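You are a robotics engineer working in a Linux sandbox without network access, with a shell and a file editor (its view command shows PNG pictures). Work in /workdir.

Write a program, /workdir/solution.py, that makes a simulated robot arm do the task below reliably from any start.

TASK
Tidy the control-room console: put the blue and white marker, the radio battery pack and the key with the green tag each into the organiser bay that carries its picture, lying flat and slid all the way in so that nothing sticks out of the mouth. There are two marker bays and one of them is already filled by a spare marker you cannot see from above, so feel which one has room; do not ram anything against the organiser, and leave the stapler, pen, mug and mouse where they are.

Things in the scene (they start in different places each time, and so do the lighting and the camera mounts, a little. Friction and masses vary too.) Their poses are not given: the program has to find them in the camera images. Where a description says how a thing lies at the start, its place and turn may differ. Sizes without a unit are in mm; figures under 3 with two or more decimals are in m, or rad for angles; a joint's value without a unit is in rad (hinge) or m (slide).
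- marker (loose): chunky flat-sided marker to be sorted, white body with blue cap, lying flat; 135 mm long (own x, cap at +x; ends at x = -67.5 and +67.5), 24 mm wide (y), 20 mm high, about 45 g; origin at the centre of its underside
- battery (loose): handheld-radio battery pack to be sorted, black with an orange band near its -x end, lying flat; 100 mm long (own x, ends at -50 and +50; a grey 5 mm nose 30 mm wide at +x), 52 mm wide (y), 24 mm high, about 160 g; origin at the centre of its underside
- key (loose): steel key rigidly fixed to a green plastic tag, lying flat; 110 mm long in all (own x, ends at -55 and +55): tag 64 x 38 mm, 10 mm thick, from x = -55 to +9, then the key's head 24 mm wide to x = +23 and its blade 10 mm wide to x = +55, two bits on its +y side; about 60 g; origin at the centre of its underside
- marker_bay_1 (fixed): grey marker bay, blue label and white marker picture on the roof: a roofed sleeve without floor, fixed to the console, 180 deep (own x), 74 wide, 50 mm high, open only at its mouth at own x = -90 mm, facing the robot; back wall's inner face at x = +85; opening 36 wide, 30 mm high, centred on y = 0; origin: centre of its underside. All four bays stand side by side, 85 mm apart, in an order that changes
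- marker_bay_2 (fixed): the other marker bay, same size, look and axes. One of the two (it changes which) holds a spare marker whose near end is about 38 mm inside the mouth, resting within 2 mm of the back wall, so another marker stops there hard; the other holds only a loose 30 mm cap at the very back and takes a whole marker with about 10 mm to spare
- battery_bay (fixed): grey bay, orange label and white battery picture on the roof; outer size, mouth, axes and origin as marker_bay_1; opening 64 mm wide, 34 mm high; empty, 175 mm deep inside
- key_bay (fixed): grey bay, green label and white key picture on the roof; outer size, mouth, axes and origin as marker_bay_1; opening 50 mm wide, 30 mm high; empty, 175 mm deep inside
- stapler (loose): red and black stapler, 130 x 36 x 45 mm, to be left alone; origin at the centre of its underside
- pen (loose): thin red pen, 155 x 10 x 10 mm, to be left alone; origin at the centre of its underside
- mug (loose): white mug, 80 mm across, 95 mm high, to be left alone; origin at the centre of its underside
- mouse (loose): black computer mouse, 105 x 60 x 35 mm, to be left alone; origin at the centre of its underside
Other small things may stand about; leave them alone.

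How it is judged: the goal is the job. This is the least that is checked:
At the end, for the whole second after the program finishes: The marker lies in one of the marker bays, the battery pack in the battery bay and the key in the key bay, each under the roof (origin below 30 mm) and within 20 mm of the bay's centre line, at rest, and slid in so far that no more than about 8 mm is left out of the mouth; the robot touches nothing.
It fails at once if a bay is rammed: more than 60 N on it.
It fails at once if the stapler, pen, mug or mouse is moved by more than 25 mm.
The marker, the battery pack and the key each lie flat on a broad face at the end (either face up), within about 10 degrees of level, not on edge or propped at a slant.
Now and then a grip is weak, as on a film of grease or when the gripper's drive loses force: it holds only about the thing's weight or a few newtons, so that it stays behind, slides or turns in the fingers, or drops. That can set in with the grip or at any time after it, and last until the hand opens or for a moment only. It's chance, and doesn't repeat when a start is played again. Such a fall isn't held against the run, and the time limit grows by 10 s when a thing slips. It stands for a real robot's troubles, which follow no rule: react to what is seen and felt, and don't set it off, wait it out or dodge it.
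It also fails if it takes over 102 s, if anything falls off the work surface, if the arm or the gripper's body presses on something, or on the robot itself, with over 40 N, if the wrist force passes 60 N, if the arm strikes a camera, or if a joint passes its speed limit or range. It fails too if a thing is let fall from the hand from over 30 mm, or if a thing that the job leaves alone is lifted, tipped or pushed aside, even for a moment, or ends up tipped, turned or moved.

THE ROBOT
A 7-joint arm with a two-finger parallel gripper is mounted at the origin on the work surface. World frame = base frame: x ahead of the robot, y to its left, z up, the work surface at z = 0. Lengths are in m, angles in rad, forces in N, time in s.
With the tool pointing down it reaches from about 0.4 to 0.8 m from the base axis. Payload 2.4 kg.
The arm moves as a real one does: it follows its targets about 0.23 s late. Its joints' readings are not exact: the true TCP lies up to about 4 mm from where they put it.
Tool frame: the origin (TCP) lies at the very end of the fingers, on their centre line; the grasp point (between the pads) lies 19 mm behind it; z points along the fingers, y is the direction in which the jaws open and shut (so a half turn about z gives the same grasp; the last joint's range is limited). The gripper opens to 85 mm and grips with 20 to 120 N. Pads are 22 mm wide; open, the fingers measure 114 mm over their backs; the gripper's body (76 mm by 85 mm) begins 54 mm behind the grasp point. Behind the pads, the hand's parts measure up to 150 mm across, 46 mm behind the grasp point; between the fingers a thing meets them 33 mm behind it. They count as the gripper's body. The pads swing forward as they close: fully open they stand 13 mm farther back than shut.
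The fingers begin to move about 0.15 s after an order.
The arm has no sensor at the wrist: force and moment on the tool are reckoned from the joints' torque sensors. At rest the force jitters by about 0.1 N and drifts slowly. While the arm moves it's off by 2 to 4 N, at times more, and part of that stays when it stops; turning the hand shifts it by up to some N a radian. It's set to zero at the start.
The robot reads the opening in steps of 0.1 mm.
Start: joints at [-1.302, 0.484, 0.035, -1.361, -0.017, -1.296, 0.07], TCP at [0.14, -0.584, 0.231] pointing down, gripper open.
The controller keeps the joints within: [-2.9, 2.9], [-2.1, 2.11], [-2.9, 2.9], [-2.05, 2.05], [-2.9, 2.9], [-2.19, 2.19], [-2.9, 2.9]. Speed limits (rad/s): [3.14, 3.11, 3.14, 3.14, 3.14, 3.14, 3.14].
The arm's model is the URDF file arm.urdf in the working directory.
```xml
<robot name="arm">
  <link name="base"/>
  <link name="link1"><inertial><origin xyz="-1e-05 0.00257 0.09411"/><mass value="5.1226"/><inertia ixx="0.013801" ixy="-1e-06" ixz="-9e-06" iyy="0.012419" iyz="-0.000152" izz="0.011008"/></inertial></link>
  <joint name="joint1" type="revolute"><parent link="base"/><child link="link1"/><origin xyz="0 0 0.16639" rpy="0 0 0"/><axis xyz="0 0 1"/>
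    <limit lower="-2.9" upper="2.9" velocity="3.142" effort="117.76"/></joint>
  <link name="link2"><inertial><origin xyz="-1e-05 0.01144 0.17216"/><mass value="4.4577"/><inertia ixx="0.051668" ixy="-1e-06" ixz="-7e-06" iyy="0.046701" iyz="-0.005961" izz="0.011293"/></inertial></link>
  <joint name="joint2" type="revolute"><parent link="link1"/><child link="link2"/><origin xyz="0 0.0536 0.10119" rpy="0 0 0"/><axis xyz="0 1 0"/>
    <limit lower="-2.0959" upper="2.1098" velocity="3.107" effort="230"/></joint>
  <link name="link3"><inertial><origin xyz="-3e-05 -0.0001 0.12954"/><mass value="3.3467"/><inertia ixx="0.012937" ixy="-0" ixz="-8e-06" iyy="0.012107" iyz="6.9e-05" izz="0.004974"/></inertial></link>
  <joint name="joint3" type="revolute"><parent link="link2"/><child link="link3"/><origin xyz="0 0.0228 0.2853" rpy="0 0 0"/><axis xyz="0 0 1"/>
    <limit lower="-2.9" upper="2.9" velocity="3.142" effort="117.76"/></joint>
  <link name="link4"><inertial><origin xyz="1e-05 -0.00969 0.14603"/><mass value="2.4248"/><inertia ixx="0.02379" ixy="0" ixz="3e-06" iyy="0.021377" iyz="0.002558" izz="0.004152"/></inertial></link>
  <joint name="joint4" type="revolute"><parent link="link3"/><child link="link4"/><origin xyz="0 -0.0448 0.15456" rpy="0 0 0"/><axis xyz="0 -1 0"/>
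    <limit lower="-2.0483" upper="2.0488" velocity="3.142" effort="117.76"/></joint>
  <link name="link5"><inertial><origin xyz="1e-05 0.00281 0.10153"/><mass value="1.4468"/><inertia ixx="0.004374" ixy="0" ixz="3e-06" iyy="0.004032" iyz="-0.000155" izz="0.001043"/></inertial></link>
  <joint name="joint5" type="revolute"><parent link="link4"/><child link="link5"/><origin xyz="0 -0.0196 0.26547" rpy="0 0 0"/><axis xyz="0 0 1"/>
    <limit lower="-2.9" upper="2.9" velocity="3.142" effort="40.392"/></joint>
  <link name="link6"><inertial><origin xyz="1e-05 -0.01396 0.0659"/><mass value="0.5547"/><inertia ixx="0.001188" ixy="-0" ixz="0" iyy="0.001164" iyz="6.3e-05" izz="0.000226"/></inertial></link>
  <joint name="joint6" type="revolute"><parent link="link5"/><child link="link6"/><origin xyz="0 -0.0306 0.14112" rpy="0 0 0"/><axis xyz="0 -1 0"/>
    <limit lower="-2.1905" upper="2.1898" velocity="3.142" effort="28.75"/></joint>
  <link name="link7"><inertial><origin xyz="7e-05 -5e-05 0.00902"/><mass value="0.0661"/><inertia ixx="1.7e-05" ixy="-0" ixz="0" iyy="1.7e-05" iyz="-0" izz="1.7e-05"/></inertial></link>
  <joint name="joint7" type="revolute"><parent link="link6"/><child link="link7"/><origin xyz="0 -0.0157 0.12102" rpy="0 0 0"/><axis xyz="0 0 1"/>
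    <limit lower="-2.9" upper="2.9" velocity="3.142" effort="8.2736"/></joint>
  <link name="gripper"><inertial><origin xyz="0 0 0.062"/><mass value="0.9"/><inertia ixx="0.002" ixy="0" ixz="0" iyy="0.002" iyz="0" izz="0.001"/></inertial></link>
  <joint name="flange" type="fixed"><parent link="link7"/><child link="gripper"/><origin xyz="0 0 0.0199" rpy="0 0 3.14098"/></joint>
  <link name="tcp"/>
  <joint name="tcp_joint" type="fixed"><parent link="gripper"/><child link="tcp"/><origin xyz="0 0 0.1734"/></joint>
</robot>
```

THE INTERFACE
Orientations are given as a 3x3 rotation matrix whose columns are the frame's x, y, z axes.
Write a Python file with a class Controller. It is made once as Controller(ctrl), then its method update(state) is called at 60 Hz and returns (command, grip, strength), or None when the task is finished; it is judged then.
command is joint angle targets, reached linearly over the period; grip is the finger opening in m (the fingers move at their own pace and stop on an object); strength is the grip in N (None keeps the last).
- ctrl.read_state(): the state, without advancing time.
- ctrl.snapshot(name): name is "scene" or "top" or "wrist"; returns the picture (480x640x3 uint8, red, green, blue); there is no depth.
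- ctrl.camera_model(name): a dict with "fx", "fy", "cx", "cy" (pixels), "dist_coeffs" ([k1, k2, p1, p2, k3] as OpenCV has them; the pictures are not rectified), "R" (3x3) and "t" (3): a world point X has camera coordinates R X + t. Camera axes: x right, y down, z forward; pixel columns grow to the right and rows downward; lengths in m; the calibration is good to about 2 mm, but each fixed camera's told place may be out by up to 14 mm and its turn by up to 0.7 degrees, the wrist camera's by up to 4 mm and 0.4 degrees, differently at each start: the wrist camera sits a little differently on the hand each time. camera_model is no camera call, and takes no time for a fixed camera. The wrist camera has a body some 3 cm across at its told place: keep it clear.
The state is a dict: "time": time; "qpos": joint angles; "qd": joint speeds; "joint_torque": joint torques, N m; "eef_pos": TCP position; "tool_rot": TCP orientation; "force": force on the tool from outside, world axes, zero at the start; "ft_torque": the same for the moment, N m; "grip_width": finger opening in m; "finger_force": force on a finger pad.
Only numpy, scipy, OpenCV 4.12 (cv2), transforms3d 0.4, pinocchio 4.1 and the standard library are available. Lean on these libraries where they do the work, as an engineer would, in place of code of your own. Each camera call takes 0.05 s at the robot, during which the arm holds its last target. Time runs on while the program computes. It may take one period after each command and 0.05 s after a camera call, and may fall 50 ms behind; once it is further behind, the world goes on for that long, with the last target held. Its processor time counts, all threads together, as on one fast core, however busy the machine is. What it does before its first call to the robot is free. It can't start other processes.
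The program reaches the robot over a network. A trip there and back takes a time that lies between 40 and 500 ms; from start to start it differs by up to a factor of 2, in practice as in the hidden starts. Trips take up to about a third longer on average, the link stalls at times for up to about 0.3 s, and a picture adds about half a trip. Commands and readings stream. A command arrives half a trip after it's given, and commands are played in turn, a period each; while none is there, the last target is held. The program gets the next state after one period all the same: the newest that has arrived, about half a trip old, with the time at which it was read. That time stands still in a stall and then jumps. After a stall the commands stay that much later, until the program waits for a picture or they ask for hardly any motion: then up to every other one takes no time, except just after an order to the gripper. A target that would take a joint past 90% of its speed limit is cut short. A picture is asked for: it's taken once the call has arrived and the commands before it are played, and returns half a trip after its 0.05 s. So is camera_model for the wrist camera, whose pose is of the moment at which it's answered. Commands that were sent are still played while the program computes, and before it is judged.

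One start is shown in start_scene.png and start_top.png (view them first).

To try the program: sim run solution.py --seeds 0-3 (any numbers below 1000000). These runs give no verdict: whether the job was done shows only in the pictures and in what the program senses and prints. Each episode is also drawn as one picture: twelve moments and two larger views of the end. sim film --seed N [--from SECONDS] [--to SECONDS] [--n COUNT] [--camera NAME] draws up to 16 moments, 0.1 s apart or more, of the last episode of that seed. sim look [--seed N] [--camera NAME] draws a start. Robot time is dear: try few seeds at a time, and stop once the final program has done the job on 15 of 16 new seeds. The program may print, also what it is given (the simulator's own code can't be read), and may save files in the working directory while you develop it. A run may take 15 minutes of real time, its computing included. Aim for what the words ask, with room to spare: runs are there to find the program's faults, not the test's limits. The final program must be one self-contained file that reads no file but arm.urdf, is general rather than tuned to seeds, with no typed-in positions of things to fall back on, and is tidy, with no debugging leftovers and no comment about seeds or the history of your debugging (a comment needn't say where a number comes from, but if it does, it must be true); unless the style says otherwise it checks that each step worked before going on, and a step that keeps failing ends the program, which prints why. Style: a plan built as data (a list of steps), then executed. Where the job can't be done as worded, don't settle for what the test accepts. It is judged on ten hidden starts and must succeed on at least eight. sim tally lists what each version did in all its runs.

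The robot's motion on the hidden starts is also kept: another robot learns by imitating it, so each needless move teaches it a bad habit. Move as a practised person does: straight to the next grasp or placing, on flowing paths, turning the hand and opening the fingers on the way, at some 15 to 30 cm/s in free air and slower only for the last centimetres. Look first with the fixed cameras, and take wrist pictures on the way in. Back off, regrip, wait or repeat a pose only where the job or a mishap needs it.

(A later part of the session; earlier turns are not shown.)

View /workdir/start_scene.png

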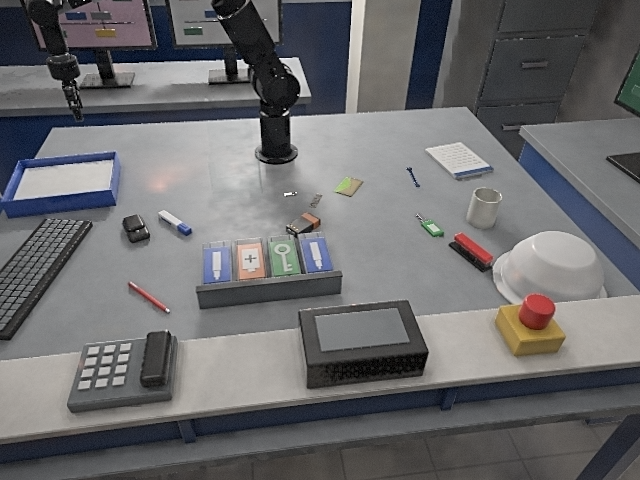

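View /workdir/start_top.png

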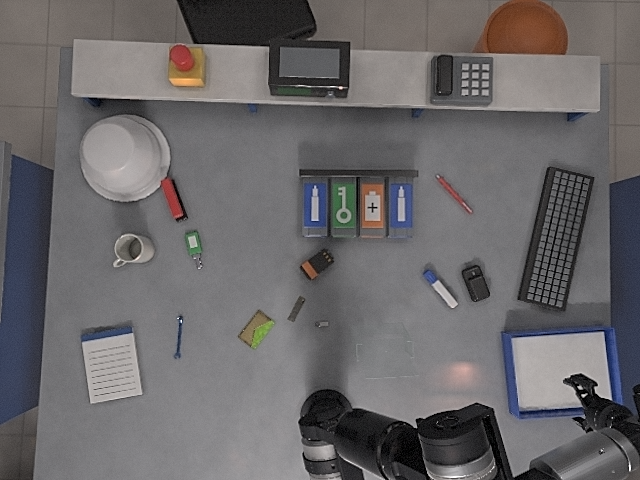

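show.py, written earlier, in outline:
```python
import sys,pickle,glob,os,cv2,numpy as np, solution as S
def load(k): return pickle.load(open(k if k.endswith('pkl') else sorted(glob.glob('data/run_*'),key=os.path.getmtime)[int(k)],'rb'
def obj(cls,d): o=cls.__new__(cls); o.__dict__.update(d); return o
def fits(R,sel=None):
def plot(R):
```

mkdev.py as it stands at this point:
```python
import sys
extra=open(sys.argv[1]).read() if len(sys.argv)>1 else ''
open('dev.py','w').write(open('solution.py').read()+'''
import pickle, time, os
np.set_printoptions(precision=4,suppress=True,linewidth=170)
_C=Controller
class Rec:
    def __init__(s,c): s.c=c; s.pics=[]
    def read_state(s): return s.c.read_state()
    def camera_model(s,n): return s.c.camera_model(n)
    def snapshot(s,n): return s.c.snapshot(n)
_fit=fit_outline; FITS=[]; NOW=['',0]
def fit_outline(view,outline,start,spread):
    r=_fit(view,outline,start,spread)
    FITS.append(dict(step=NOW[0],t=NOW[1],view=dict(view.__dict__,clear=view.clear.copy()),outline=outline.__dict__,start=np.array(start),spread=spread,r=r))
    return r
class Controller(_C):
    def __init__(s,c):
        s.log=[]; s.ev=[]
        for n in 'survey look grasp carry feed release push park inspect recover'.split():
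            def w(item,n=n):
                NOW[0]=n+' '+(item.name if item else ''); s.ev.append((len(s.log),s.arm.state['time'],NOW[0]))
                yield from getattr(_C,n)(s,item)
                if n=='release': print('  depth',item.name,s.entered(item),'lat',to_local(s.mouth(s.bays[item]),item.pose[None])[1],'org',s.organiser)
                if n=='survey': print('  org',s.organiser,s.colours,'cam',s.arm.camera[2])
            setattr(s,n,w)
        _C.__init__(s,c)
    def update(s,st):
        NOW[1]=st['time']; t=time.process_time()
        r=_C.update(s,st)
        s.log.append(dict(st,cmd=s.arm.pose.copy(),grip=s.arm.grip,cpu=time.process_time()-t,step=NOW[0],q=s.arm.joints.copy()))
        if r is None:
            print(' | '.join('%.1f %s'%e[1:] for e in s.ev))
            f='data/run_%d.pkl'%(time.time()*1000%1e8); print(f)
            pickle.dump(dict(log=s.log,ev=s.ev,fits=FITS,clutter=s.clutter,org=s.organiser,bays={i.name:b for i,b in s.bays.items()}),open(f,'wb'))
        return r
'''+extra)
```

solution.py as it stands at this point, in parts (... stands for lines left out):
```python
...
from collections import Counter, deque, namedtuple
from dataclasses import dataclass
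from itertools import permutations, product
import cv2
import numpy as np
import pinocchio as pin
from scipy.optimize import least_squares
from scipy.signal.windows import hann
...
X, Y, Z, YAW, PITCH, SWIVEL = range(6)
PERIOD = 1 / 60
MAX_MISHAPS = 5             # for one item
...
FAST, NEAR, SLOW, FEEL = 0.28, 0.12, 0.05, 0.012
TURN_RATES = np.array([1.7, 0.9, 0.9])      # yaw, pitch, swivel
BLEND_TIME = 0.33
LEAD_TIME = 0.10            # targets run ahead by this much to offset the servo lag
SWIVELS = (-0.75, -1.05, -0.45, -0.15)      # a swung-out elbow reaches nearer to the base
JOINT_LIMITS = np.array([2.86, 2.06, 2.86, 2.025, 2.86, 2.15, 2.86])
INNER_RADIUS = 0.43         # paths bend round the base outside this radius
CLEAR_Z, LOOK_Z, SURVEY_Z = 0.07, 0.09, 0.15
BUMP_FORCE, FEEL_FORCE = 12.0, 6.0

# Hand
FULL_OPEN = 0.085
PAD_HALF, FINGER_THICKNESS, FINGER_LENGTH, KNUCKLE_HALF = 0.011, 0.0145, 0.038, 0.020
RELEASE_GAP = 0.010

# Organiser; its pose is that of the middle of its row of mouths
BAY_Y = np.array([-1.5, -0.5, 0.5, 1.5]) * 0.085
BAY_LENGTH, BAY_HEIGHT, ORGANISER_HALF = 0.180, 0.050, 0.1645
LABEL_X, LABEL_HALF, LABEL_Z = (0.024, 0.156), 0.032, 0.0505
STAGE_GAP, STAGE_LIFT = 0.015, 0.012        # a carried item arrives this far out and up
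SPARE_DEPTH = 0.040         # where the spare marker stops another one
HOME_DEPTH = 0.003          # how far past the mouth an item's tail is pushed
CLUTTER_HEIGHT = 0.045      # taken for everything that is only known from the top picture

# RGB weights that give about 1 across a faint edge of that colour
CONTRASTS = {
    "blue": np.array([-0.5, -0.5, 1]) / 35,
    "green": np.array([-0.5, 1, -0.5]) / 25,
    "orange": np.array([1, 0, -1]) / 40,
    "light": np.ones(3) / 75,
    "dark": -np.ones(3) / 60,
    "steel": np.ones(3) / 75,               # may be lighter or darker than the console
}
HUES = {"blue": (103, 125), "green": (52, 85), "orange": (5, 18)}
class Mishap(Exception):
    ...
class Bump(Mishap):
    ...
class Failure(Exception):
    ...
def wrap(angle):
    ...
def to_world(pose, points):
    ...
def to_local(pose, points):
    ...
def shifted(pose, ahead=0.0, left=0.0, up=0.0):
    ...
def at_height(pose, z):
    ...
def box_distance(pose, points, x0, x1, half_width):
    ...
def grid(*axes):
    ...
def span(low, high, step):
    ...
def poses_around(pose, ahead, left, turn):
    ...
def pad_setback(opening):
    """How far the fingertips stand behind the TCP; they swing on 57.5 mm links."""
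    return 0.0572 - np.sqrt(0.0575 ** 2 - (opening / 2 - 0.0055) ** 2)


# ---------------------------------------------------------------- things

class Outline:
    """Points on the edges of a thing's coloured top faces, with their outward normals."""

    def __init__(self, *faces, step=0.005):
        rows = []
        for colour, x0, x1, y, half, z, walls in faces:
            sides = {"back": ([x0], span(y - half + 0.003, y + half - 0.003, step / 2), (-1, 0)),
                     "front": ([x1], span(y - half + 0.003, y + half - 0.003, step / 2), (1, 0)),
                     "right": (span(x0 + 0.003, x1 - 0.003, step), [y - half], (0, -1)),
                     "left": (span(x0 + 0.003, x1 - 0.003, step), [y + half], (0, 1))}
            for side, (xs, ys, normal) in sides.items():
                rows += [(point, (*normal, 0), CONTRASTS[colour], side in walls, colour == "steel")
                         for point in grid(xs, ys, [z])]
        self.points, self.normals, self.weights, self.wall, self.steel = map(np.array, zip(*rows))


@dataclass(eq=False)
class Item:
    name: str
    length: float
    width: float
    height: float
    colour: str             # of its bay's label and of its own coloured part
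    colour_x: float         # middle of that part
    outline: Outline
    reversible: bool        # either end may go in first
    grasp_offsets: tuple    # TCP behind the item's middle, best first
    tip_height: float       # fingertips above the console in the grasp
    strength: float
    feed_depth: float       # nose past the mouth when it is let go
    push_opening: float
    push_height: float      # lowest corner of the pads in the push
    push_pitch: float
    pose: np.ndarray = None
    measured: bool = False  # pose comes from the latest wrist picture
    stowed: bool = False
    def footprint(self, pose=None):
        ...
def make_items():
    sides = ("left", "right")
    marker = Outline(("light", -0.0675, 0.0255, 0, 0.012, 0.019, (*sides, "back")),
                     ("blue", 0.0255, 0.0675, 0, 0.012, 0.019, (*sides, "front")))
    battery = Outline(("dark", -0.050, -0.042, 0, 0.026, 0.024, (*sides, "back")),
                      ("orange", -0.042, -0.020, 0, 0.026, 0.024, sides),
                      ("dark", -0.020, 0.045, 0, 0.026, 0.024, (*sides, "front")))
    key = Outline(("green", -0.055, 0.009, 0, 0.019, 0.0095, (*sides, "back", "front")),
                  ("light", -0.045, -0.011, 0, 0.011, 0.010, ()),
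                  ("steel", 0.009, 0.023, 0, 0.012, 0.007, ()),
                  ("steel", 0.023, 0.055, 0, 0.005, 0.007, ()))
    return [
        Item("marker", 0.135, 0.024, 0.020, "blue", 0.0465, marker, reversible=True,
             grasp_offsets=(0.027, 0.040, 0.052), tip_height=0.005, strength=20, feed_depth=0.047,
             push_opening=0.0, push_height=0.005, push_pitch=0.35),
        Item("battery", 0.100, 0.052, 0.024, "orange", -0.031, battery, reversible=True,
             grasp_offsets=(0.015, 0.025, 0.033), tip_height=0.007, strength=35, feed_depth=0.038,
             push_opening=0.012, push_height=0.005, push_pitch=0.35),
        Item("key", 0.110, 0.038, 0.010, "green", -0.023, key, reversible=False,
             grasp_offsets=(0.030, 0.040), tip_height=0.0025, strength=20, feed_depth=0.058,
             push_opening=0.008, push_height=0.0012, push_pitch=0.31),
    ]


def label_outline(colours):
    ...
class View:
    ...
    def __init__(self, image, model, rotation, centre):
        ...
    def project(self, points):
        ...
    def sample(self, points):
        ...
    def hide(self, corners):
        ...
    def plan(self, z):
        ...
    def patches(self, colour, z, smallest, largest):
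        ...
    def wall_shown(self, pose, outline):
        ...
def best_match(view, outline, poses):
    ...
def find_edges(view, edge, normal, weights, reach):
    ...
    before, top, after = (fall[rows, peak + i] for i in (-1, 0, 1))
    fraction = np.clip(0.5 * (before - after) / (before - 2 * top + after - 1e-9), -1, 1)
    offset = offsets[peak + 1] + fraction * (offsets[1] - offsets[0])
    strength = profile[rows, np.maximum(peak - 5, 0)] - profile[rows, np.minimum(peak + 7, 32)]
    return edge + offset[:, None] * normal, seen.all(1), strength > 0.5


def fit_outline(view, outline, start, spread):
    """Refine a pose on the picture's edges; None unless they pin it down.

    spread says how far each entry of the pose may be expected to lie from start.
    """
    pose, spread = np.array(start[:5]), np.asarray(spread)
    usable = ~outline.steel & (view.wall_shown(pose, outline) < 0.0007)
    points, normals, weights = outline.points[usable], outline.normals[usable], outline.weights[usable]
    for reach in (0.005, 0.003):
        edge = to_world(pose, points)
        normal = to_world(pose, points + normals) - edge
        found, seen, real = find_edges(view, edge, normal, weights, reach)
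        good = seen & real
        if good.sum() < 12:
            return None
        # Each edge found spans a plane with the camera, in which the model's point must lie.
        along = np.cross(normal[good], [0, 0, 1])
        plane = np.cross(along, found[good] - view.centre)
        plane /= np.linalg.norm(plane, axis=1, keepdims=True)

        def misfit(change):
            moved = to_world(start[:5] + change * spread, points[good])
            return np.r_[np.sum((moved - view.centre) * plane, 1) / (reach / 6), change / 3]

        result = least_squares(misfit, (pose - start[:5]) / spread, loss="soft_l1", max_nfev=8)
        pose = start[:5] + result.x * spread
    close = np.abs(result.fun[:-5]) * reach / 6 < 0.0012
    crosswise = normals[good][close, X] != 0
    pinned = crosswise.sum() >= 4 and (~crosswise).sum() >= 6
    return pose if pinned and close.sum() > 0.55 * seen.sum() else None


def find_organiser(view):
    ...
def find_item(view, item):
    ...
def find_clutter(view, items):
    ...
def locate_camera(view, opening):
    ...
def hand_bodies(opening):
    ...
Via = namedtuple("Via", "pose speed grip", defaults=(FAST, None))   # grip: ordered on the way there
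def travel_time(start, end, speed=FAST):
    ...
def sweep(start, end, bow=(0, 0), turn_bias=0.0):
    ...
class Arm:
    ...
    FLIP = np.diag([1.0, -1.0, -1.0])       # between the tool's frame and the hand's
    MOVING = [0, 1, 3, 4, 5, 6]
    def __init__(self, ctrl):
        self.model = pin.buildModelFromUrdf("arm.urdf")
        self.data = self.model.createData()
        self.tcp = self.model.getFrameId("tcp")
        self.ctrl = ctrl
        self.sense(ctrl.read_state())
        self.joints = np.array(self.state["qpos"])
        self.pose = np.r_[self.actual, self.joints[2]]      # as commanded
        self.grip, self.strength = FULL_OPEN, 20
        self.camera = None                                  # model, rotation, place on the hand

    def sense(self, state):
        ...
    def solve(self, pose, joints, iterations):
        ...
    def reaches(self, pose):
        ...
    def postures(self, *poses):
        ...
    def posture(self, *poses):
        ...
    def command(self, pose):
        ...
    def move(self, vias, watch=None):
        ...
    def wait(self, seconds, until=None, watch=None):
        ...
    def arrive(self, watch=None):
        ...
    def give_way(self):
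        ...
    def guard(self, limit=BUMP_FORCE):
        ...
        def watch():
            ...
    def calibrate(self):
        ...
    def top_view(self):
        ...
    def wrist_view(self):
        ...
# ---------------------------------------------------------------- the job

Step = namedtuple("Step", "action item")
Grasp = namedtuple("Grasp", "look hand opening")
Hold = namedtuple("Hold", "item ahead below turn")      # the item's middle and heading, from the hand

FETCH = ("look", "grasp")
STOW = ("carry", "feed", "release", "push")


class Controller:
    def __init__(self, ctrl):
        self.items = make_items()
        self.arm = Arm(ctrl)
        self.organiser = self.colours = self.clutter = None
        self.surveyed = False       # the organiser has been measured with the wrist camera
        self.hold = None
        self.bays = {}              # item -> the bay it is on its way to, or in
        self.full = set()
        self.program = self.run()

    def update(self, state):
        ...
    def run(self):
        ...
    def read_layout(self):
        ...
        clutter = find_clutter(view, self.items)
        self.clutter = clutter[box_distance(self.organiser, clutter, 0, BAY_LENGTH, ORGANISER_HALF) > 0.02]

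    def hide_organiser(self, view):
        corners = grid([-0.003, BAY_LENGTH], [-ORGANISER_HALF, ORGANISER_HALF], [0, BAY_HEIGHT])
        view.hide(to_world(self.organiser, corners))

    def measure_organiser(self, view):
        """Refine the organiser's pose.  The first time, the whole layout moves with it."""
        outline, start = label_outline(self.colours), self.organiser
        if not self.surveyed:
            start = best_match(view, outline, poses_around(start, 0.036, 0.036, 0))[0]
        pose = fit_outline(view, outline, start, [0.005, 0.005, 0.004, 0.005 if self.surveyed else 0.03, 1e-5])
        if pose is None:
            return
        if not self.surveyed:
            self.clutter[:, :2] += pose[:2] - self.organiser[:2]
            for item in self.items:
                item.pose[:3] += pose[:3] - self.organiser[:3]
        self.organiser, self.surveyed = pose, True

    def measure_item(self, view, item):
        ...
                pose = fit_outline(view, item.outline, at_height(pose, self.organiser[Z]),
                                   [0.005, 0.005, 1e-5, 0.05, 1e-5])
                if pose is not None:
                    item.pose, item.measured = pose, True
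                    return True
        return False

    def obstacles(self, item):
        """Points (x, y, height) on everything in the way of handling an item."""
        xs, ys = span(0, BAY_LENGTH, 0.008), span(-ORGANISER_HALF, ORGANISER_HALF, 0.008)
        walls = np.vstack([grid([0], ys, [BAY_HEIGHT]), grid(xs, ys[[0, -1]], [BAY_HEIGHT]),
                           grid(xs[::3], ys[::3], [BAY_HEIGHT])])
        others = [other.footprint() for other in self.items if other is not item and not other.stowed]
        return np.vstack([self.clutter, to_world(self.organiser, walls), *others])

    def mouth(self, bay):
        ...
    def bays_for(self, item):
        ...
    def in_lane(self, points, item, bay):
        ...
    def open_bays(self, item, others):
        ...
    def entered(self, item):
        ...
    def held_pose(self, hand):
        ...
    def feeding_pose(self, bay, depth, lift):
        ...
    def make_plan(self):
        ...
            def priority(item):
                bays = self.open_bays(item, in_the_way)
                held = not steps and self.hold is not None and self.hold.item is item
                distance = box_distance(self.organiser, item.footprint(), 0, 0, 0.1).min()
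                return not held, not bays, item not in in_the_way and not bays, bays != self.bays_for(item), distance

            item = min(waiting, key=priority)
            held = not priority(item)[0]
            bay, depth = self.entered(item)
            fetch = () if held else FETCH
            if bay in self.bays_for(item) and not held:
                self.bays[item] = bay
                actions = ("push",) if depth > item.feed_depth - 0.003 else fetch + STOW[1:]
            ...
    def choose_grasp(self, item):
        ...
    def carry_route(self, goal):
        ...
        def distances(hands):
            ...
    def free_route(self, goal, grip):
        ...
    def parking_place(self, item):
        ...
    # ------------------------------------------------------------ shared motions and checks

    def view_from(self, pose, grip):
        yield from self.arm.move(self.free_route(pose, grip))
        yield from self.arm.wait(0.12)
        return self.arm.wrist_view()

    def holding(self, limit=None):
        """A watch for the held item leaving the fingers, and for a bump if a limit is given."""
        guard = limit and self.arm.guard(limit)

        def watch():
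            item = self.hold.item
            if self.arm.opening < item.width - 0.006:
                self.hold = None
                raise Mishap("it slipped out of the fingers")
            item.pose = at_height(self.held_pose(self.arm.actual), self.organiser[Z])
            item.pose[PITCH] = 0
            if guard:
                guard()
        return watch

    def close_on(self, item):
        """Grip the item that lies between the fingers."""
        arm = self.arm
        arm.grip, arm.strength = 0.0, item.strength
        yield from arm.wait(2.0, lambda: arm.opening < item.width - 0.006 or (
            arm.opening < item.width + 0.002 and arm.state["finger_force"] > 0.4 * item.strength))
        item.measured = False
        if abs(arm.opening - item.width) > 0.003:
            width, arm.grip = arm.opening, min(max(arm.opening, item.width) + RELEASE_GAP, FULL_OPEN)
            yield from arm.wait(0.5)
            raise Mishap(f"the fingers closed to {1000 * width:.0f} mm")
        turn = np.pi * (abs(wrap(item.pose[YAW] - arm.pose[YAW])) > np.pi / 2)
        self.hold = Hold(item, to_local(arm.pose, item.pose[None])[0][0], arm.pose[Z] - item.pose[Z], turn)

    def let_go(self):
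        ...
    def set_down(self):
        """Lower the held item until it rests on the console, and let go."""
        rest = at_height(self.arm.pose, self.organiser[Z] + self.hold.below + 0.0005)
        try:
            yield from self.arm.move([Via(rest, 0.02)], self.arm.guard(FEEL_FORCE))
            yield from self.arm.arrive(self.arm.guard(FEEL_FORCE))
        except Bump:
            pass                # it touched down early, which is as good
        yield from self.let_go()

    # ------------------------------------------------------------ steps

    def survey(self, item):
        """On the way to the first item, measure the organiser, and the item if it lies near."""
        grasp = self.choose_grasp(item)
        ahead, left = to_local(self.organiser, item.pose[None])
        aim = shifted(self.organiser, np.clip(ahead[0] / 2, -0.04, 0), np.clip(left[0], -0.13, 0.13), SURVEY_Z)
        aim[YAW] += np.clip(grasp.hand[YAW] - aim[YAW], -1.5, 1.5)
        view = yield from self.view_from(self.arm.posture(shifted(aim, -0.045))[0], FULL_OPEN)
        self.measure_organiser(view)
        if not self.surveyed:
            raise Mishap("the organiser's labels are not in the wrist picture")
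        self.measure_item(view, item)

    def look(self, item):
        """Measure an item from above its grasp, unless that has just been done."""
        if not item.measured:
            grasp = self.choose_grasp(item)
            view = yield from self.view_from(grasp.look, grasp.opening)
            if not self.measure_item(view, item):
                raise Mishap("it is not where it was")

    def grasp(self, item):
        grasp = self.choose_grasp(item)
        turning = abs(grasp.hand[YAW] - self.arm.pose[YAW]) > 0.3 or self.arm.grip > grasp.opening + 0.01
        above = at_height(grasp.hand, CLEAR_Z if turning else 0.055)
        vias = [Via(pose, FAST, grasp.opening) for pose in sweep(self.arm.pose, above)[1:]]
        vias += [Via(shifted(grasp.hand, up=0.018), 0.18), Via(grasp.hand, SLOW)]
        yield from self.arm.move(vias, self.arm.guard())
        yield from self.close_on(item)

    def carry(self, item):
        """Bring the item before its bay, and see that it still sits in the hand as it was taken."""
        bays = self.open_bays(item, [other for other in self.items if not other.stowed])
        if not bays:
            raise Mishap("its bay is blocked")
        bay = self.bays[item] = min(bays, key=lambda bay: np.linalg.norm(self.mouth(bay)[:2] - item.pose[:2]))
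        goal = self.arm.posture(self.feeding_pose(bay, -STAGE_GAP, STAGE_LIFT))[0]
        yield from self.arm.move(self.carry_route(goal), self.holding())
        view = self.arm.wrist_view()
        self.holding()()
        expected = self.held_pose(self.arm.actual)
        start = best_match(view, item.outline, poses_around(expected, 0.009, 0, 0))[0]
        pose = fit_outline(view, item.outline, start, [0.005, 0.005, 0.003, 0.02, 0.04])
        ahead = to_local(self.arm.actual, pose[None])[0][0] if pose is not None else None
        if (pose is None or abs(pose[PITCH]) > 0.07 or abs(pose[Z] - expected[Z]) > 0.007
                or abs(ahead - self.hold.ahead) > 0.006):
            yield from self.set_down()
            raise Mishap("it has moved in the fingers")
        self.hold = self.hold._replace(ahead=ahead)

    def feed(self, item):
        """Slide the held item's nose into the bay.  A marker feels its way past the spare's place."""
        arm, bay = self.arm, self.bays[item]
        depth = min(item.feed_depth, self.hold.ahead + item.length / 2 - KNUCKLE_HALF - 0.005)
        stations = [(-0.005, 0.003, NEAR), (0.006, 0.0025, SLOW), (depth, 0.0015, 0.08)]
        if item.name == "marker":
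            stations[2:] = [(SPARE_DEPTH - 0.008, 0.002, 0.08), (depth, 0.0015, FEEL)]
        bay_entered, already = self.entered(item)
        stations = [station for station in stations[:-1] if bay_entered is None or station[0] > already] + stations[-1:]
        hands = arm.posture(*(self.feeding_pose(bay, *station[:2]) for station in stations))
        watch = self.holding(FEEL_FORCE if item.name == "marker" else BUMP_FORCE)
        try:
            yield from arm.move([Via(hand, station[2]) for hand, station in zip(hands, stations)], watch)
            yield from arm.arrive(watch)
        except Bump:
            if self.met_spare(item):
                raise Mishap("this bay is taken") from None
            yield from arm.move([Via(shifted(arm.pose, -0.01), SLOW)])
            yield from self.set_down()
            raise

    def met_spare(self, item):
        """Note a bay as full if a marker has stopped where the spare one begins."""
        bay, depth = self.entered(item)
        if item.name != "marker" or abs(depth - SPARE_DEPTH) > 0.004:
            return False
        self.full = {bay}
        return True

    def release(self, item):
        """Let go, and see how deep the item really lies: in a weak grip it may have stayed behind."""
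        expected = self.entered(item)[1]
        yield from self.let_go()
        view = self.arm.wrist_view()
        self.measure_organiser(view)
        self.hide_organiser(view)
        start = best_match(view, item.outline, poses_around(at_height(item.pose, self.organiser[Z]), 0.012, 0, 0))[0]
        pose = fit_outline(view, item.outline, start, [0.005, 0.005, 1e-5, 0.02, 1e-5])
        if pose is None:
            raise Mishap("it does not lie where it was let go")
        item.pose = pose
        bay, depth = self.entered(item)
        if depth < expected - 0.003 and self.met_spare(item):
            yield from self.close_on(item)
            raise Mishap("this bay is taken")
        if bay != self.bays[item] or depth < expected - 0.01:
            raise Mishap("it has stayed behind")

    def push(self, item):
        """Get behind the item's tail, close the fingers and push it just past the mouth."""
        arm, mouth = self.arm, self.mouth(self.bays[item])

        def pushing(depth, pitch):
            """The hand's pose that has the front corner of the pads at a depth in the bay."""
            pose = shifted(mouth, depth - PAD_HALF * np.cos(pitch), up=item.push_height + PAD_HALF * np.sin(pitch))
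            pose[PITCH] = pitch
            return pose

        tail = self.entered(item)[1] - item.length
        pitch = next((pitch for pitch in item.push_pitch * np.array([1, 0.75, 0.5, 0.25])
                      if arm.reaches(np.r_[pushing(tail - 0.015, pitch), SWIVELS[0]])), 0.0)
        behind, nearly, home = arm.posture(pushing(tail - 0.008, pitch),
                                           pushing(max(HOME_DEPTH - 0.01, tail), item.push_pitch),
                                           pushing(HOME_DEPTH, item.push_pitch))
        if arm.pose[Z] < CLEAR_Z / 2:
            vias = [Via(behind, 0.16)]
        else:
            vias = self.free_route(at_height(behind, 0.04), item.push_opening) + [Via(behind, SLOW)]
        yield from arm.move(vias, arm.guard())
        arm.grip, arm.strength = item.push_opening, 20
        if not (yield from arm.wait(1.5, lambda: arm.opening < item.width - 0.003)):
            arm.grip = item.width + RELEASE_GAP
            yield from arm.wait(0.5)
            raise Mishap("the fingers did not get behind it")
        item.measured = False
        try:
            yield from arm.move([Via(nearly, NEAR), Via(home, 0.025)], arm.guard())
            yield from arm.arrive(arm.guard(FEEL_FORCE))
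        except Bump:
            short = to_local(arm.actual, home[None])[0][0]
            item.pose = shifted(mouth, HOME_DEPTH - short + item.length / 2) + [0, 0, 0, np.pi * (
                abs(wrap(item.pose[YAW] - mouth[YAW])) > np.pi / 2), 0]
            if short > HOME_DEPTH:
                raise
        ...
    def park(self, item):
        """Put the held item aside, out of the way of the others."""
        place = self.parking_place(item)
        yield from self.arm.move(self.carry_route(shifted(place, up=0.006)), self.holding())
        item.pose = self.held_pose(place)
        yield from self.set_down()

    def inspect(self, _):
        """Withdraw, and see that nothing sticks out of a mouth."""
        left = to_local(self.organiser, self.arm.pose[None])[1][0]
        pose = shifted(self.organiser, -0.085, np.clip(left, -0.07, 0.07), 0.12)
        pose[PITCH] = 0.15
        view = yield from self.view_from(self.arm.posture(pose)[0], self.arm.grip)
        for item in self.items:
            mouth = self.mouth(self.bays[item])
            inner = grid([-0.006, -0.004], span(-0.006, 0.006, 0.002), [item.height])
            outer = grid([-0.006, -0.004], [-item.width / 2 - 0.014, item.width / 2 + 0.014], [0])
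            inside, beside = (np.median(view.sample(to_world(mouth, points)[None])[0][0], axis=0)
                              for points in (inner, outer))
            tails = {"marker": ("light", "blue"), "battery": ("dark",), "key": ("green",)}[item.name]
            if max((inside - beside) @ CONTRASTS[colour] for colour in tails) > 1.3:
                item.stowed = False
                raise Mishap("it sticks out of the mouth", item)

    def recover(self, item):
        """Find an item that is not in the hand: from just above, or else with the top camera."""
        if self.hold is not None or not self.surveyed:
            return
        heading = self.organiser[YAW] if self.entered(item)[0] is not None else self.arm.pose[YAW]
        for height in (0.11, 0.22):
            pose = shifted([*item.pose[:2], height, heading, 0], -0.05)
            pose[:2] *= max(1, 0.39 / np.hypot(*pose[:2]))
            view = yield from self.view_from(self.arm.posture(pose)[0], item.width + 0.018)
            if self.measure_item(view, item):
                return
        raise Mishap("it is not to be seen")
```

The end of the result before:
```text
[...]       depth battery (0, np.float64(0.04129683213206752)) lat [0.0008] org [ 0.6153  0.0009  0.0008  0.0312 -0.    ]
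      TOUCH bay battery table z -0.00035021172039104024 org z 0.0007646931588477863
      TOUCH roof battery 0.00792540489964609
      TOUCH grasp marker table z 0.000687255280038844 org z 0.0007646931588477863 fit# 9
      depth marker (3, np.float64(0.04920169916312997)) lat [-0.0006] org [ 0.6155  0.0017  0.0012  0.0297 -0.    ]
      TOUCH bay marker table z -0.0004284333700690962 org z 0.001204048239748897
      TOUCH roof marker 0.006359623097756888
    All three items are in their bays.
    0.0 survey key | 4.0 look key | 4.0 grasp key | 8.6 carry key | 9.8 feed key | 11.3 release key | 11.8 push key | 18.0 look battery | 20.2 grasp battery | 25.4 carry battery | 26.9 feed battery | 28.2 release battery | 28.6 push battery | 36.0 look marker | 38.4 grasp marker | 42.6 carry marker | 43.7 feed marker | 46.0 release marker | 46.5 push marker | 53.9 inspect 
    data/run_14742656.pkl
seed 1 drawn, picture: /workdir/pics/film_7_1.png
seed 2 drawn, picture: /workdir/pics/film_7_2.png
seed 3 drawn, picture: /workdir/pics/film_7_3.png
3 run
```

```bash
cd /workdir; python3 show.py data/run_14747588.pkl 5 6 7 8 9 14 >/dev/null; cat > t5.py <<'E'
from show import *
import collections
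res=collections.defaultdict(list)
items={i.name:i for i in S.make_items()}
for fn in sorted(glob.glob('data/run_*'),key=os.path.getmtime)[1:]:
    R=load(fn)
    for f in R['fits']:
        v=obj(S.View,f['view']); o=obj(S.Outline,f['outline']); step,name=f['step'].split()
        if abs(o.points[0,2]-.0505)<.002 or step not in('look','survey','carry') or f['r'] is None: continue
        st=f['r'].copy()
        if step!='carry': st[2]=0.0002 if step=='look' else f['start'][2]-.0008
        else: st[2]=f['start'][2]+.0006; st[4]=0
        p=S.fit_outline(v,o,st,[.005,.005,1e-5,.05,1e-5])
        if p is None: print('none',f['step']); continue
        e=S.to_world(p,o.points); n=S.to_world(p,o.points+o.normals)-e
        fo,seen,real=S.find_edges(v,e,n,o.weights,.003); d=((fo-e)*n).sum(1)
        ok=seen&real&(v.wall_shown(p,o)<.0007)
        for P,N,w,k,dd in zip(o.points,o.normals,o.weights,ok,d):
            if k: res[(name,tuple(np.round(w*100,1).tolist()),'x%+d %.3f'%(N[0],P[0]) if N[0] else 'side%.3f'%abs(P[1]),step=='carry')].append(dd*1000)
for k in sorted(res): print(k,len(res[k]),np.round(np.percentile(res[k],[25,50,75]),2))
E
python3 t5.py
```

View /workdir/pics/a.png

```text
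('battery', (-1.7, -1.7, -1.7), 'side0.026', False) 76 [-0.93 -0.73 -0.58]
('battery', (-1.7, -1.7, -1.7), 'side0.026', True) 36 [-1.05 -0.97 -0.87]
('battery', (-1.7, -1.7, -1.7), 'x+1 -0.042', False) 60 [-0.3  -0.24  0.02]
('battery', (-1.7, -1.7, -1.7), 'x+1 -0.042', True) 59 [-0.22 -0.1  -0.02]
('battery', (-1.7, -1.7, -1.7), 'x+1 0.045', False) 58 [-1.76 -0.1   0.02]
('battery', (-1.7, -1.7, -1.7), 'x+1 0.045', True) 13 [-2.73 -2.57 -1.46]
('battery', (-1.7, -1.7, -1.7), 'x-1 -0.020', False) 60 [-0.19 -0.07  0.  ]
('battery', (-1.7, -1.7, -1.7), 'x-1 -0.020', True) 55 [-0.12  0.15  0.59]
('battery', (-1.7, -1.7, -1.7), 'x-1 -0.050', False) 44 [-0.71 -0.24 -0.22]
('battery', (-1.7, -1.7, -1.7), 'x-1 -0.050', True) 29 [-1.99 -1.73 -1.59]
('battery', (2.5, 0.0, -2.5), 'side0.026', False) 30 [0.24 0.43 0.52]
('battery', (2.5, 0.0, -2.5), 'side0.026', True) 10 [0.12 0.3  0.54]
('battery', (2.5, 0.0, -2.5), 'x+1 -0.020', False) 60 [0.02 0.16 0.26]
('battery', (2.5, 0.0, -2.5), 'x+1 -0.020', True) 55 [0.07 0.14 0.23]
('battery', (2.5, 0.0, -2.5), 'x-1 -0.042', False) 60 [-0.03  0.1   0.25]
('battery', (2.5, 0.0, -2.5), 'x-1 -0.042', True) 60 [0.01 0.06 0.12]
('key', (-2.0, 4.0, -2.0), 'side0.019', False) 51 [-0.87 -0.45 -0.28]
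('key', (-2.0, 4.0, -2.0), 'side0.019', True) 29 [-0.87 -0.81 -0.71]
('key', (-2.0, 4.0, -2.0), 'x-1 -0.055', False) 35 [-1.24 -0.87 -0.44]
('key', (-2.0, 4.0, -2.0), 'x-1 -0.055', True) 42 [-1.63 -1.42 -1.16]
('key', (1.3, 1.3, 1.3), 'side0.005', False) 37 [-0.29 -0.03  0.32]
('key', (1.3, 1.3, 1.3), 'side0.005', True) 36 [-0.27 -0.21 -0.08]
('key', (1.3, 1.3, 1.3), 'side0.011', False) 42 [-0.31  0.02  0.3 ]
('key', (1.3, 1.3, 1.3), 'side0.011', True) 42 [-0.22 -0.17 -0.12]
('key', (1.3, 1.3, 1.3), 'side0.012', False) 18 [-1.45 -1.18 -0.74]
('key', (1.3, 1.3, 1.3), 'side0.012', True) 17 [-1.56 -1.48 -1.21]
('key', (1.3, 1.3, 1.3), 'x+1 -0.011', False) 24 [-0.51 -0.39 -0.3 ]
('key', (1.3, 1.3, 1.3), 'x+1 -0.011', True) 24 [-0.98 -0.94 -0.78]
('key', (1.3, 1.3, 1.3), 'x+1 0.023', False) 21 [-1.81 -1.67 -1.39]
('key', (1.3, 1.3, 1.3), 'x+1 0.023', True) 13 [-2.55 -2.46 -1.87]
('key', (1.3, 1.3, 1.3), 'x+1 0.055', False) 9 [-0.72 -0.53 -0.33]
('key', (1.3, 1.3, 1.3), 'x+1 0.055', True) 9 [-2.65 -2.   -0.8 ]
('key', (1.3, 1.3, 1.3), 'x-1 -0.045', False) 24 [0.08 0.31 0.54]
('key', (1.3, 1.3, 1.3), 'x-1 -0.045', True) 24 [0.41 0.44 0.49]
('key', (1.3, 1.3, 1.3), 'x-1 0.009', False) 18 [0.49 0.64 0.8 ]
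('key', (1.3, 1.3, 1.3), 'x-1 0.009', True) 27 [1.1  1.5  1.73]
('key', (1.3, 1.3, 1.3), 'x-1 0.023', False) 3 [0.69 0.71 0.71]
('marker', (-1.4, -1.4, 2.9), 'side0.012', False) 54 [-0.76 -0.49 -0.33]
('marker', (-1.4, -1.4, 2.9), 'side0.012', True) 36 [-0.93 -0.72 -0.6 ]
('marker', (-1.4, -1.4, 2.9), 'x+1 0.068', False) 18 [-1.55 -1.41 -1.23]
('marker', (-1.4, -1.4, 2.9), 'x+1 0.068', True) 27 [-2.33 -2.02 -1.85]
('marker', (-1.4, -1.4, 2.9), 'x-1 0.025', False) 27 [-0.89 -0.68 -0.48]
('marker', (-1.4, -1.4, 2.9), 'x-1 0.025', True) 24 [-0.47 -0.29 -0.01]
('marker', (1.3, 1.3, 1.3), 'side0.012', False) 114 [-0.33 -0.22 -0.14]
('marker', (1.3, 1.3, 1.3), 'side0.012', True) 60 [-0.39 -0.32 -0.25]
('marker', (1.3, 1.3, 1.3), 'x+1 0.025', False) 26 [-1.26 -0.76 -0.48]
('marker', (1.3, 1.3, 1.3), 'x+1 0.025', True) 22 [-1.09  0.    0.12]
('marker', (1.3, 1.3, 1.3), 'x-1 -0.068', False) 27 [-0.86 -0.45 -0.3 ]
('marker', (1.3, 1.3, 1.3), 'x-1 -0.068', True) 27 [-2.31 -0.88 -0.64]
```

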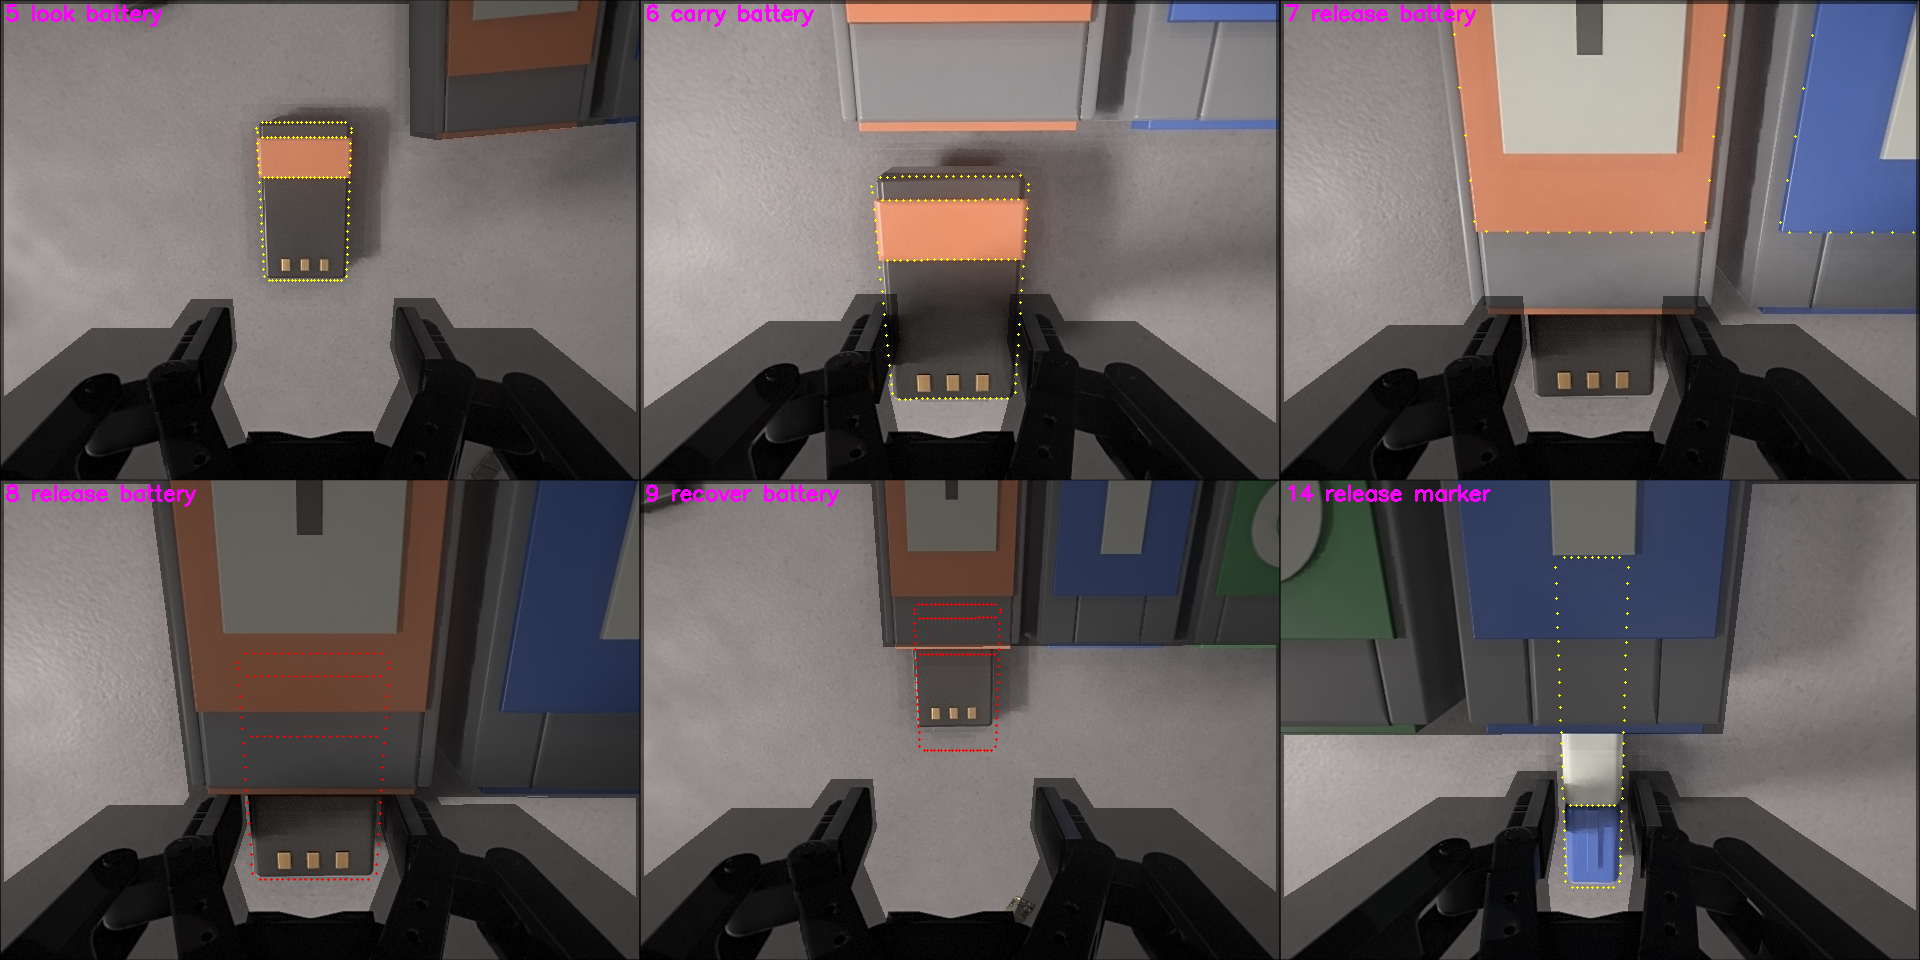

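```bash
cd /workdir; python3 - <<'E'
s=open('solution.py').read()
def rep(a,b,n=1):
    global s
    assert s.count(a)>=1,a
    s=s.replace(a,b)
def between(a,b,new):
    global s
    i=s.index(a); j=s.index(b,i) if b else len(s); s=s[:i]+new+s[j:]
rep("0.032, 0.0505","0.032, 0.0513")
rep("HOME_DEPTH = 0.003 ","HOME_DEPTH = 0.0035")
between('    sides = ("left", "right")\n    marker','    return [\n        Item','''    """The three items.  Their edges are rounded, so the outlines lie a little inside their sizes."""
    sides = ("left", "right")
    marker = Outline(("light", -0.0672, 0.0252, 0, 0.0118, 0.0187, (*sides, "back")),
                     ("blue", 0.0260, 0.0663, 0, 0.0116, 0.0183, (*sides, "front")))
    battery = Outline(("dark", -0.0495, -0.042, 0, 0.0253, 0.0233, (*sides, "back")),
                      ("orange", -0.042, -0.020, 0, 0.0263, 0.024, sides),
                      ("dark", -0.020, 0.0445, 0, 0.0253, 0.0233, (*sides, "front")))
    key = Outline(("green", -0.0545, 0.009, 0, 0.0185, 0.009, (*sides, "back", "front")),
                  ("light", -0.0453, -0.0116, 0, 0.011, 0.010, ()),
                  ("steel", 0.009, 0.022, 0, 0.011, 0.007, ()),
                  ("steel", 0.023, 0.055, 0, 0.005, 0.007, ()))
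''')
rep("(0.027, 0.040, 0.052), tip_height=0.005, strength=20, feed_depth=0.047","(0.030, 0.041, 0.052), tip_height=0.005, strength=20, feed_depth=0.049")
rep("tip_height=0.0025","tip_height=0.003")
rep("push_height=0.0012, push_pitch=0.31","push_height=0.0016, push_pitch=0.27")
rep("    measured: bool = False  # pose comes from the latest wrist picture\n","")
rep('''HUES = {''','''HUES = {''')
rep('''def fit_outline(view, outline, start, spread):
    """Refine a pose on the picture's edges; None unless they pin it down.

    spread says how far each entry of the pose may be expected to lie from start.
    """
    pose, spread = np.array(start[:5]), np.asarray(spread)
''','''def fit_outline(view, outline, start, ahead=0.005, left=0.005, up=0.0, yaw=0.0, pitch=0.0):
    """Refine a pose on the picture's edges; None unless they pin it down.

    The other arguments say how far the pose may be expected to lie from start.
    """
    spread = np.array([ahead, left, up, yaw, pitch])

    def changed(change):
        return shifted(start, *(change * spread)[:3]) + [0, 0, 0, *(change * spread)[3:]]

    pose, change = start, np.zeros(5)
''')
rep("to_world(start[:5] + change * spread, points[good])","to_world(changed(change), points[good])")
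rep('''        result = least_squares(misfit, (pose - start[:5]) / spread, loss="soft_l1", max_nfev=8)
        pose = start[:5] + result.x * spread
''','''        result = least_squares(misfit, change, loss="soft_l1", max_nfev=8)
        pose, change = changed(result.x), result.x
''')
rep("if good.sum() < 12:","if good.sum() < 5:")
rep("crosswise.sum() >= 4 and (~crosswise).sum() >= 6","crosswise.sum() >= 4 and ((~crosswise).sum() >= 6 or not left)")
rep("grid([-0.003, BAY_LENGTH]","grid([-0.005, BAY_LENGTH]")
rep('''        self.hold = None
        self.bays''','''        self.top_error = np.zeros(3)        # what the wrist camera adds to places in the top picture
        self.measured = set()       # items whose pose no longer comes from the top picture
        self.in_view = None         # the item just measured from where the hand is
        self.hold = None
        self.bays''')
between("    def measure_organiser","    def obstacles",'''    def shift_layout(self, shift):
        """Correct all that is only known from the top picture."""
        self.top_error += shift
        self.clutter[:, :2] += shift[:2]
        for item in set(self.items) - self.measured:
            item.pose[:3] += shift

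    def measure_organiser(self, view):
        outline = label_outline(self.colours)
        if self.surveyed:
            pose = fit_outline(view, outline, self.organiser, up=0.004, yaw=0.005)
        else:
            start = best_match(view, outline, poses_around(self.organiser, 0.036, 0.036, 0))[0]
            pose = fit_outline(view, outline, start, up=0.004, yaw=0.03)
            if pose is not None:
                self.shift_layout(pose[:3] - self.organiser[:3])
        if pose is not None:
            self.organiser, self.surveyed = pose, True

    def measure_item(self, view, item):
        """Refine the pose of an item that lies on the console; returns whether it was seen."""
        self.hide_organiser(view)
        nearby = poses_around(at_height(item.pose, self.organiser[Z]), 0.018, 0.018, 0.1)
        for search in (lambda: best_match(view, item.outline, nearby), lambda: find_item(view, item)):
            start, score = search()
            pose = fit_outline(view, item.outline, at_height(start, self.organiser[Z]), yaw=0.05) if score > 0.5 else None
            if pose is not None:
                shift = np.r_[pose[:2] - item.pose[:2], 0]
                if item not in self.measured and np.linalg.norm(shift) < 0.012:
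                    self.shift_layout(shift)
                item.pose, self.in_view = pose, item
                self.measured.add(item)
                return True
        return False

''')
rep('STOW = ("carry", "feed", "release", "push")','STOW = ("carry", "feed", "release", "draw_back", "push")')
rep('actions = ("push",) if','actions = ("get_behind", "push") if')
rep('''        item.measured = False
        if abs(arm.opening''','''        if abs(arm.opening''')
rep("        if not item.measured:","        if self.in_view is not item:")
rep('''        grasp = self.choose_grasp(item)
        turning''','''        grasp, self.in_view = self.choose_grasp(item), None
        turning''')
rep("self.carry_route(goal), self.holding())","self.carry_route(goal), self.holding(CARRY_FORCE))")
rep("up=0.006)), self.holding())","up=0.006)), self.holding(CARRY_FORCE))")
rep("BUMP_FORCE, FEEL_FORCE = 12.0, 6.0","CARRY_FORCE, BUMP_FORCE, FEEL_FORCE = 18.0, 12.0, 6.0     # sudden forces that stop a motion")
between("    def holding","    def close_on",'''    def holding(self, limit):
        """A watch for the held item leaving the fingers or meeting something."""
        guard = self.arm.guard(limit)

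        def watch():
            self.check_hold()
            guard()
        return watch

    def check_hold(self):
        """Keep track of the place below the held item, which is where it would fall."""
        item = self.hold.item
        if self.arm.opening < item.width - 0.006:
            self.hold = None
            raise Mishap("it slipped out of the fingers")
        item.pose = at_height(self.held_pose(self.arm.actual), self.organiser[Z])
        item.pose[PITCH] = 0

''')
between("        self.holding()()","    def feed",'''        self.check_hold()
        expected = self.held_pose(self.arm.actual)
        start = best_match(view, item.outline, poses_around(expected, 0.009, 0, 0))[0]
        pose = fit_outline(view, item.outline, start, up=0.003, yaw=0.02, pitch=0.04)
        if pose is None or np.linalg.norm(pose[:3] - expected[:3]) > 0.007 or abs(pose[PITCH]) > 0.07:
            yield from self.set_down()
            raise Mishap("it has moved in the fingers")
        self.hold = self.hold._replace(ahead=to_local(self.arm.actual, pose[None])[0][0])

''')
between("        except Bump:\n            if self.met_spare","    def park",'''        except Bump:
            if item.name == "marker" and self.entered(item)[1] > SPARE_DEPTH - 0.006:
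                self.full = {bay}
                raise Mishap("this bay is taken") from None
            yield from arm.move([Via(shifted(arm.pose, -0.01), SLOW)])
            yield from self.set_down()
            raise

    def release(self, item):
        """Let go, and see how deep the item really lies: in a weak grip it may have stayed behind."""
        expected = self.entered(item)[1]
        yield from self.let_go()
        view = self.arm.wrist_view()
        self.measure_organiser(view)
        self.hide_organiser(view)
        start = best_match(view, item.outline, poses_around(at_height(item.pose, self.organiser[Z]), 0.012, 0, 0))[0]
        pose = fit_outline(view, item.outline, start, left=0)
        if pose is None:
            raise Mishap("it does not lie where it was let go")
        item.pose = pose
        depth = self.entered(item)[1]
        if item.name == "marker" and abs(depth - SPARE_DEPTH) < 0.0045:
            self.full = {self.bays[item]}
            yield from self.close_on(item)
            raise Mishap("this bay is taken, as the marker has slid back in the fingers")
        if depth < expected - 0.01:
            raise Mishap("it has stayed behind")

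    def pushing_pose(self, item, depth):
        """The hand's pose, leaning back as far as it can, with the pads' front corner at a depth in a bay."""
        for pitch in item.push_pitch * np.array([1, 0.8, 0.6, 0.4, 0.2, 0]):
            pose = shifted(self.mouth(self.bays[item]), depth - PAD_HALF * np.cos(pitch),
                           up=item.push_height + PAD_HALF * np.sin(pitch))
            pose[PITCH] = pitch
            if self.arm.reaches(np.r_[shifted(pose, -0.006), SWIVELS[0]]):
                break
        return self.arm.posture(pose)[0]

    def draw_back(self, item):
        """Slide the open fingers off the item's tail, and close them behind it."""
        tail = self.entered(item)[1] - item.length
        behind = self.pushing_pose(item, tail - 0.011)
        clear = behind + (self.arm.pose - behind) * 0.008 / np.linalg.norm((self.arm.pose - behind)[:3])
        yield from self.arm.move([Via(clear, 0.16), Via(behind, 0.08, item.push_opening)], self.arm.guard())
        if not (yield from self.arm.wait(1.5, lambda: self.arm.opening < item.width - 0.003)):
            self.arm.grip = item.width + RELEASE_GAP
            yield from self.arm.wait(0.5)
            raise Mishap("the fingers did not get behind it")

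    def get_behind(self, item):
        """Come down behind an item that already lies deep enough in its bay."""
        behind, self.in_view = self.pushing_pose(item, self.entered(item)[1] - item.length - 0.012), None
        yield from self.arm.move(self.free_route(at_height(behind, CLEAR_Z), item.push_opening)
                                 + [Via(at_height(behind, 0.03), NEAR), Via(behind, SLOW)], self.arm.guard())

    def push(self, item):
        """Push the item's tail just past the mouth; it is in if the fingertips get there freely."""
        arm, mouth = self.arm, self.mouth(self.bays[item])
        nearly, home = (self.pushing_pose(item, depth) for depth in (HOME_DEPTH - 0.01, HOME_DEPTH))
        try:
            yield from arm.move([Via(nearly, NEAR), Via(home, 0.025)], arm.guard())
            yield from arm.arrive(arm.guard(FEEL_FORCE))
        except Bump:
            short = to_local(arm.actual, home[None])[0][0]
            if short > HOME_DEPTH:
                item.pose[:2] = shifted(mouth, HOME_DEPTH - short + item.length / 2)[:2]
                raise
        item.pose[:2] = shifted(mouth, HOME_DEPTH + item.length / 2)[:2]
        item.stowed = True

''')
rep('''                item.stowed = False
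''','''                item.stowed = False
                item.pose[:2] = shifted(mouth, item.length / 2 - 0.015)[:2]
''')
between("    def recover",None,'''    def recover(self, item):
        """Find an item that is not in the hand: from just above, or else with the top camera."""
        if self.hold is not None or not self.surveyed:
            return
        heading = self.organiser[YAW] if self.entered(item)[0] is not None else self.arm.pose[YAW]
        pose = shifted([*item.pose[:2], 0.11, heading, 0], -0.05)
        pose[:2] *= max(1, 0.39 / np.hypot(*pose[:2]))
        view = yield from self.view_from(self.arm.posture(pose)[0], item.width + 0.018)
        if self.measure_item(view, item) or self.spot_from_top(item):
            return
        yield from self.arm.move(self.free_route(self.arm.start, self.arm.grip))
        yield from self.arm.arrive()
        if not self.spot_from_top(item):
            raise Failure(f"the {item.name} is nowhere to be seen")

    def spot_from_top(self, item):
        view = self.arm.top_view()
        view.centre = view.centre + self.top_error
        self.hide_organiser(view)
        pose, score = find_item(view, item)
        if score > 0.6:
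            item.pose = at_height(pose, self.organiser[Z])
        return score > 0.6
''')
rep("        self.pose = np.r_[self.actual, self.joints[2]]      # as commanded\n","        self.start = np.r_[self.actual, self.joints[2]]\n        self.pose = self.start                              # as commanded\n")
open('solution.py','w').write(s)

s=open('mkdev.py').read()
rep("def fit_outline(view,outline,start,spread):\n    r=_fit(view,outline,start,spread)","def fit_outline(view,outline,start,**spread):\n    r=_fit(view,outline,start,**spread)")
rep("release push park","release draw_back get_behind push park")
rep("        _C.__init__(s,c)\n","        _C.__init__(s,c)\n        s.tops=[]; tv=s.arm.top_view\n        def top_view():\n            v=tv(); s.tops.append(v.image); return v\n        s.arm.top_view=top_view\n")
rep("            f='data/run_","            s.arm.top_view(); f='data/run_")
rep("dict(log=s.log,","dict(tops=s.tops,log=s.log,")
rep("s.entered(item),'lat',to_local(s.mouth(s.bays[item]),item.pose[None])[1],'org',s.organiser","s.entered(item)[0],round(s.entered(item)[1]*1000,1),'org',s.organiser[:4]")
open('mkdev.py','w').write(s)
E
cat > t6.py <<'E'
from show import *
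items={i.name:i for i in S.make_items()}
for fn in sorted(glob.glob('data/run_*'),key=os.path.getmtime)[1:]:
    R=load(fn)
    for f in R['fits']:
        v=obj(S.View,f['view']); step,name=f['step'].split()
        if f['outline']['points'][0,2]>.05: continue
        k=dict(carry=dict(up=.003,yaw=.02,pitch=.04),release=dict(left=0)).get(step,dict(yaw=.05))
        st=f['start'].copy(); st[2]-=.0008*(step!='carry')
        p=S.fit_outline(v,items[name].outline,st,**k)
        if step in('carry','release'): print(f['step'],None if p is None else p-st)
E
python3 t6.py; time (for s in $(seq 100 179); do sim look --seed $s --camera top; done > looks.txt); head -2 looks.txt
```

```text
carry key [-0.0022  0.0002 -0.0015  0.0085 -0.0019]
release key [-0.001 -0.     0.     0.     0.   ]
carry battery [ 0.0005 -0.0001 -0.0008 -0.0051  0.0085]
release battery [-0.0024 -0.0001  0.      0.      0.    ]
carry marker [ 0.0008  0.0002 -0.0006  0.0042 -0.0012]
release marker [0.0018 0.0001 0.     0.     0.    ]
carry key [-0.0003 -0.     -0.0014 -0.004   0.0076]
release key [0.0012 0.0001 0.     0.     0.    ]
carry battery [-0.0019  0.      0.0002  0.0084 -0.0356]
release battery [0.0001 0.     0.     0.     0.    ]
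carry marker [-0.0017 -0.0002  0.0006 -0.0042 -0.0144]
release marker [-0.0024 -0.0002  0.      0.      0.    ]
carry marker [-0.0007  0.0001 -0.0012  0.0034  0.0118]
release marker [-0.0038 -0.      0.      0.      0.    ]
carry battery [ 0.0009 -0.0002 -0.0012  0.0067 -0.0064]
release battery [-0.0027 -0.      0.      0.      0.    ]
carry key [-0.0001 -0.0003  0.0004 -0.0094  0.0126]
release key [-0.0007 -0.      0.      0.      0.    ]
picture: /workdir/pics/look_34.png
picture: /workdir/pics/look_35.png

real	2m43.786s
user	0m2.194s
sys	0m0.609s
```

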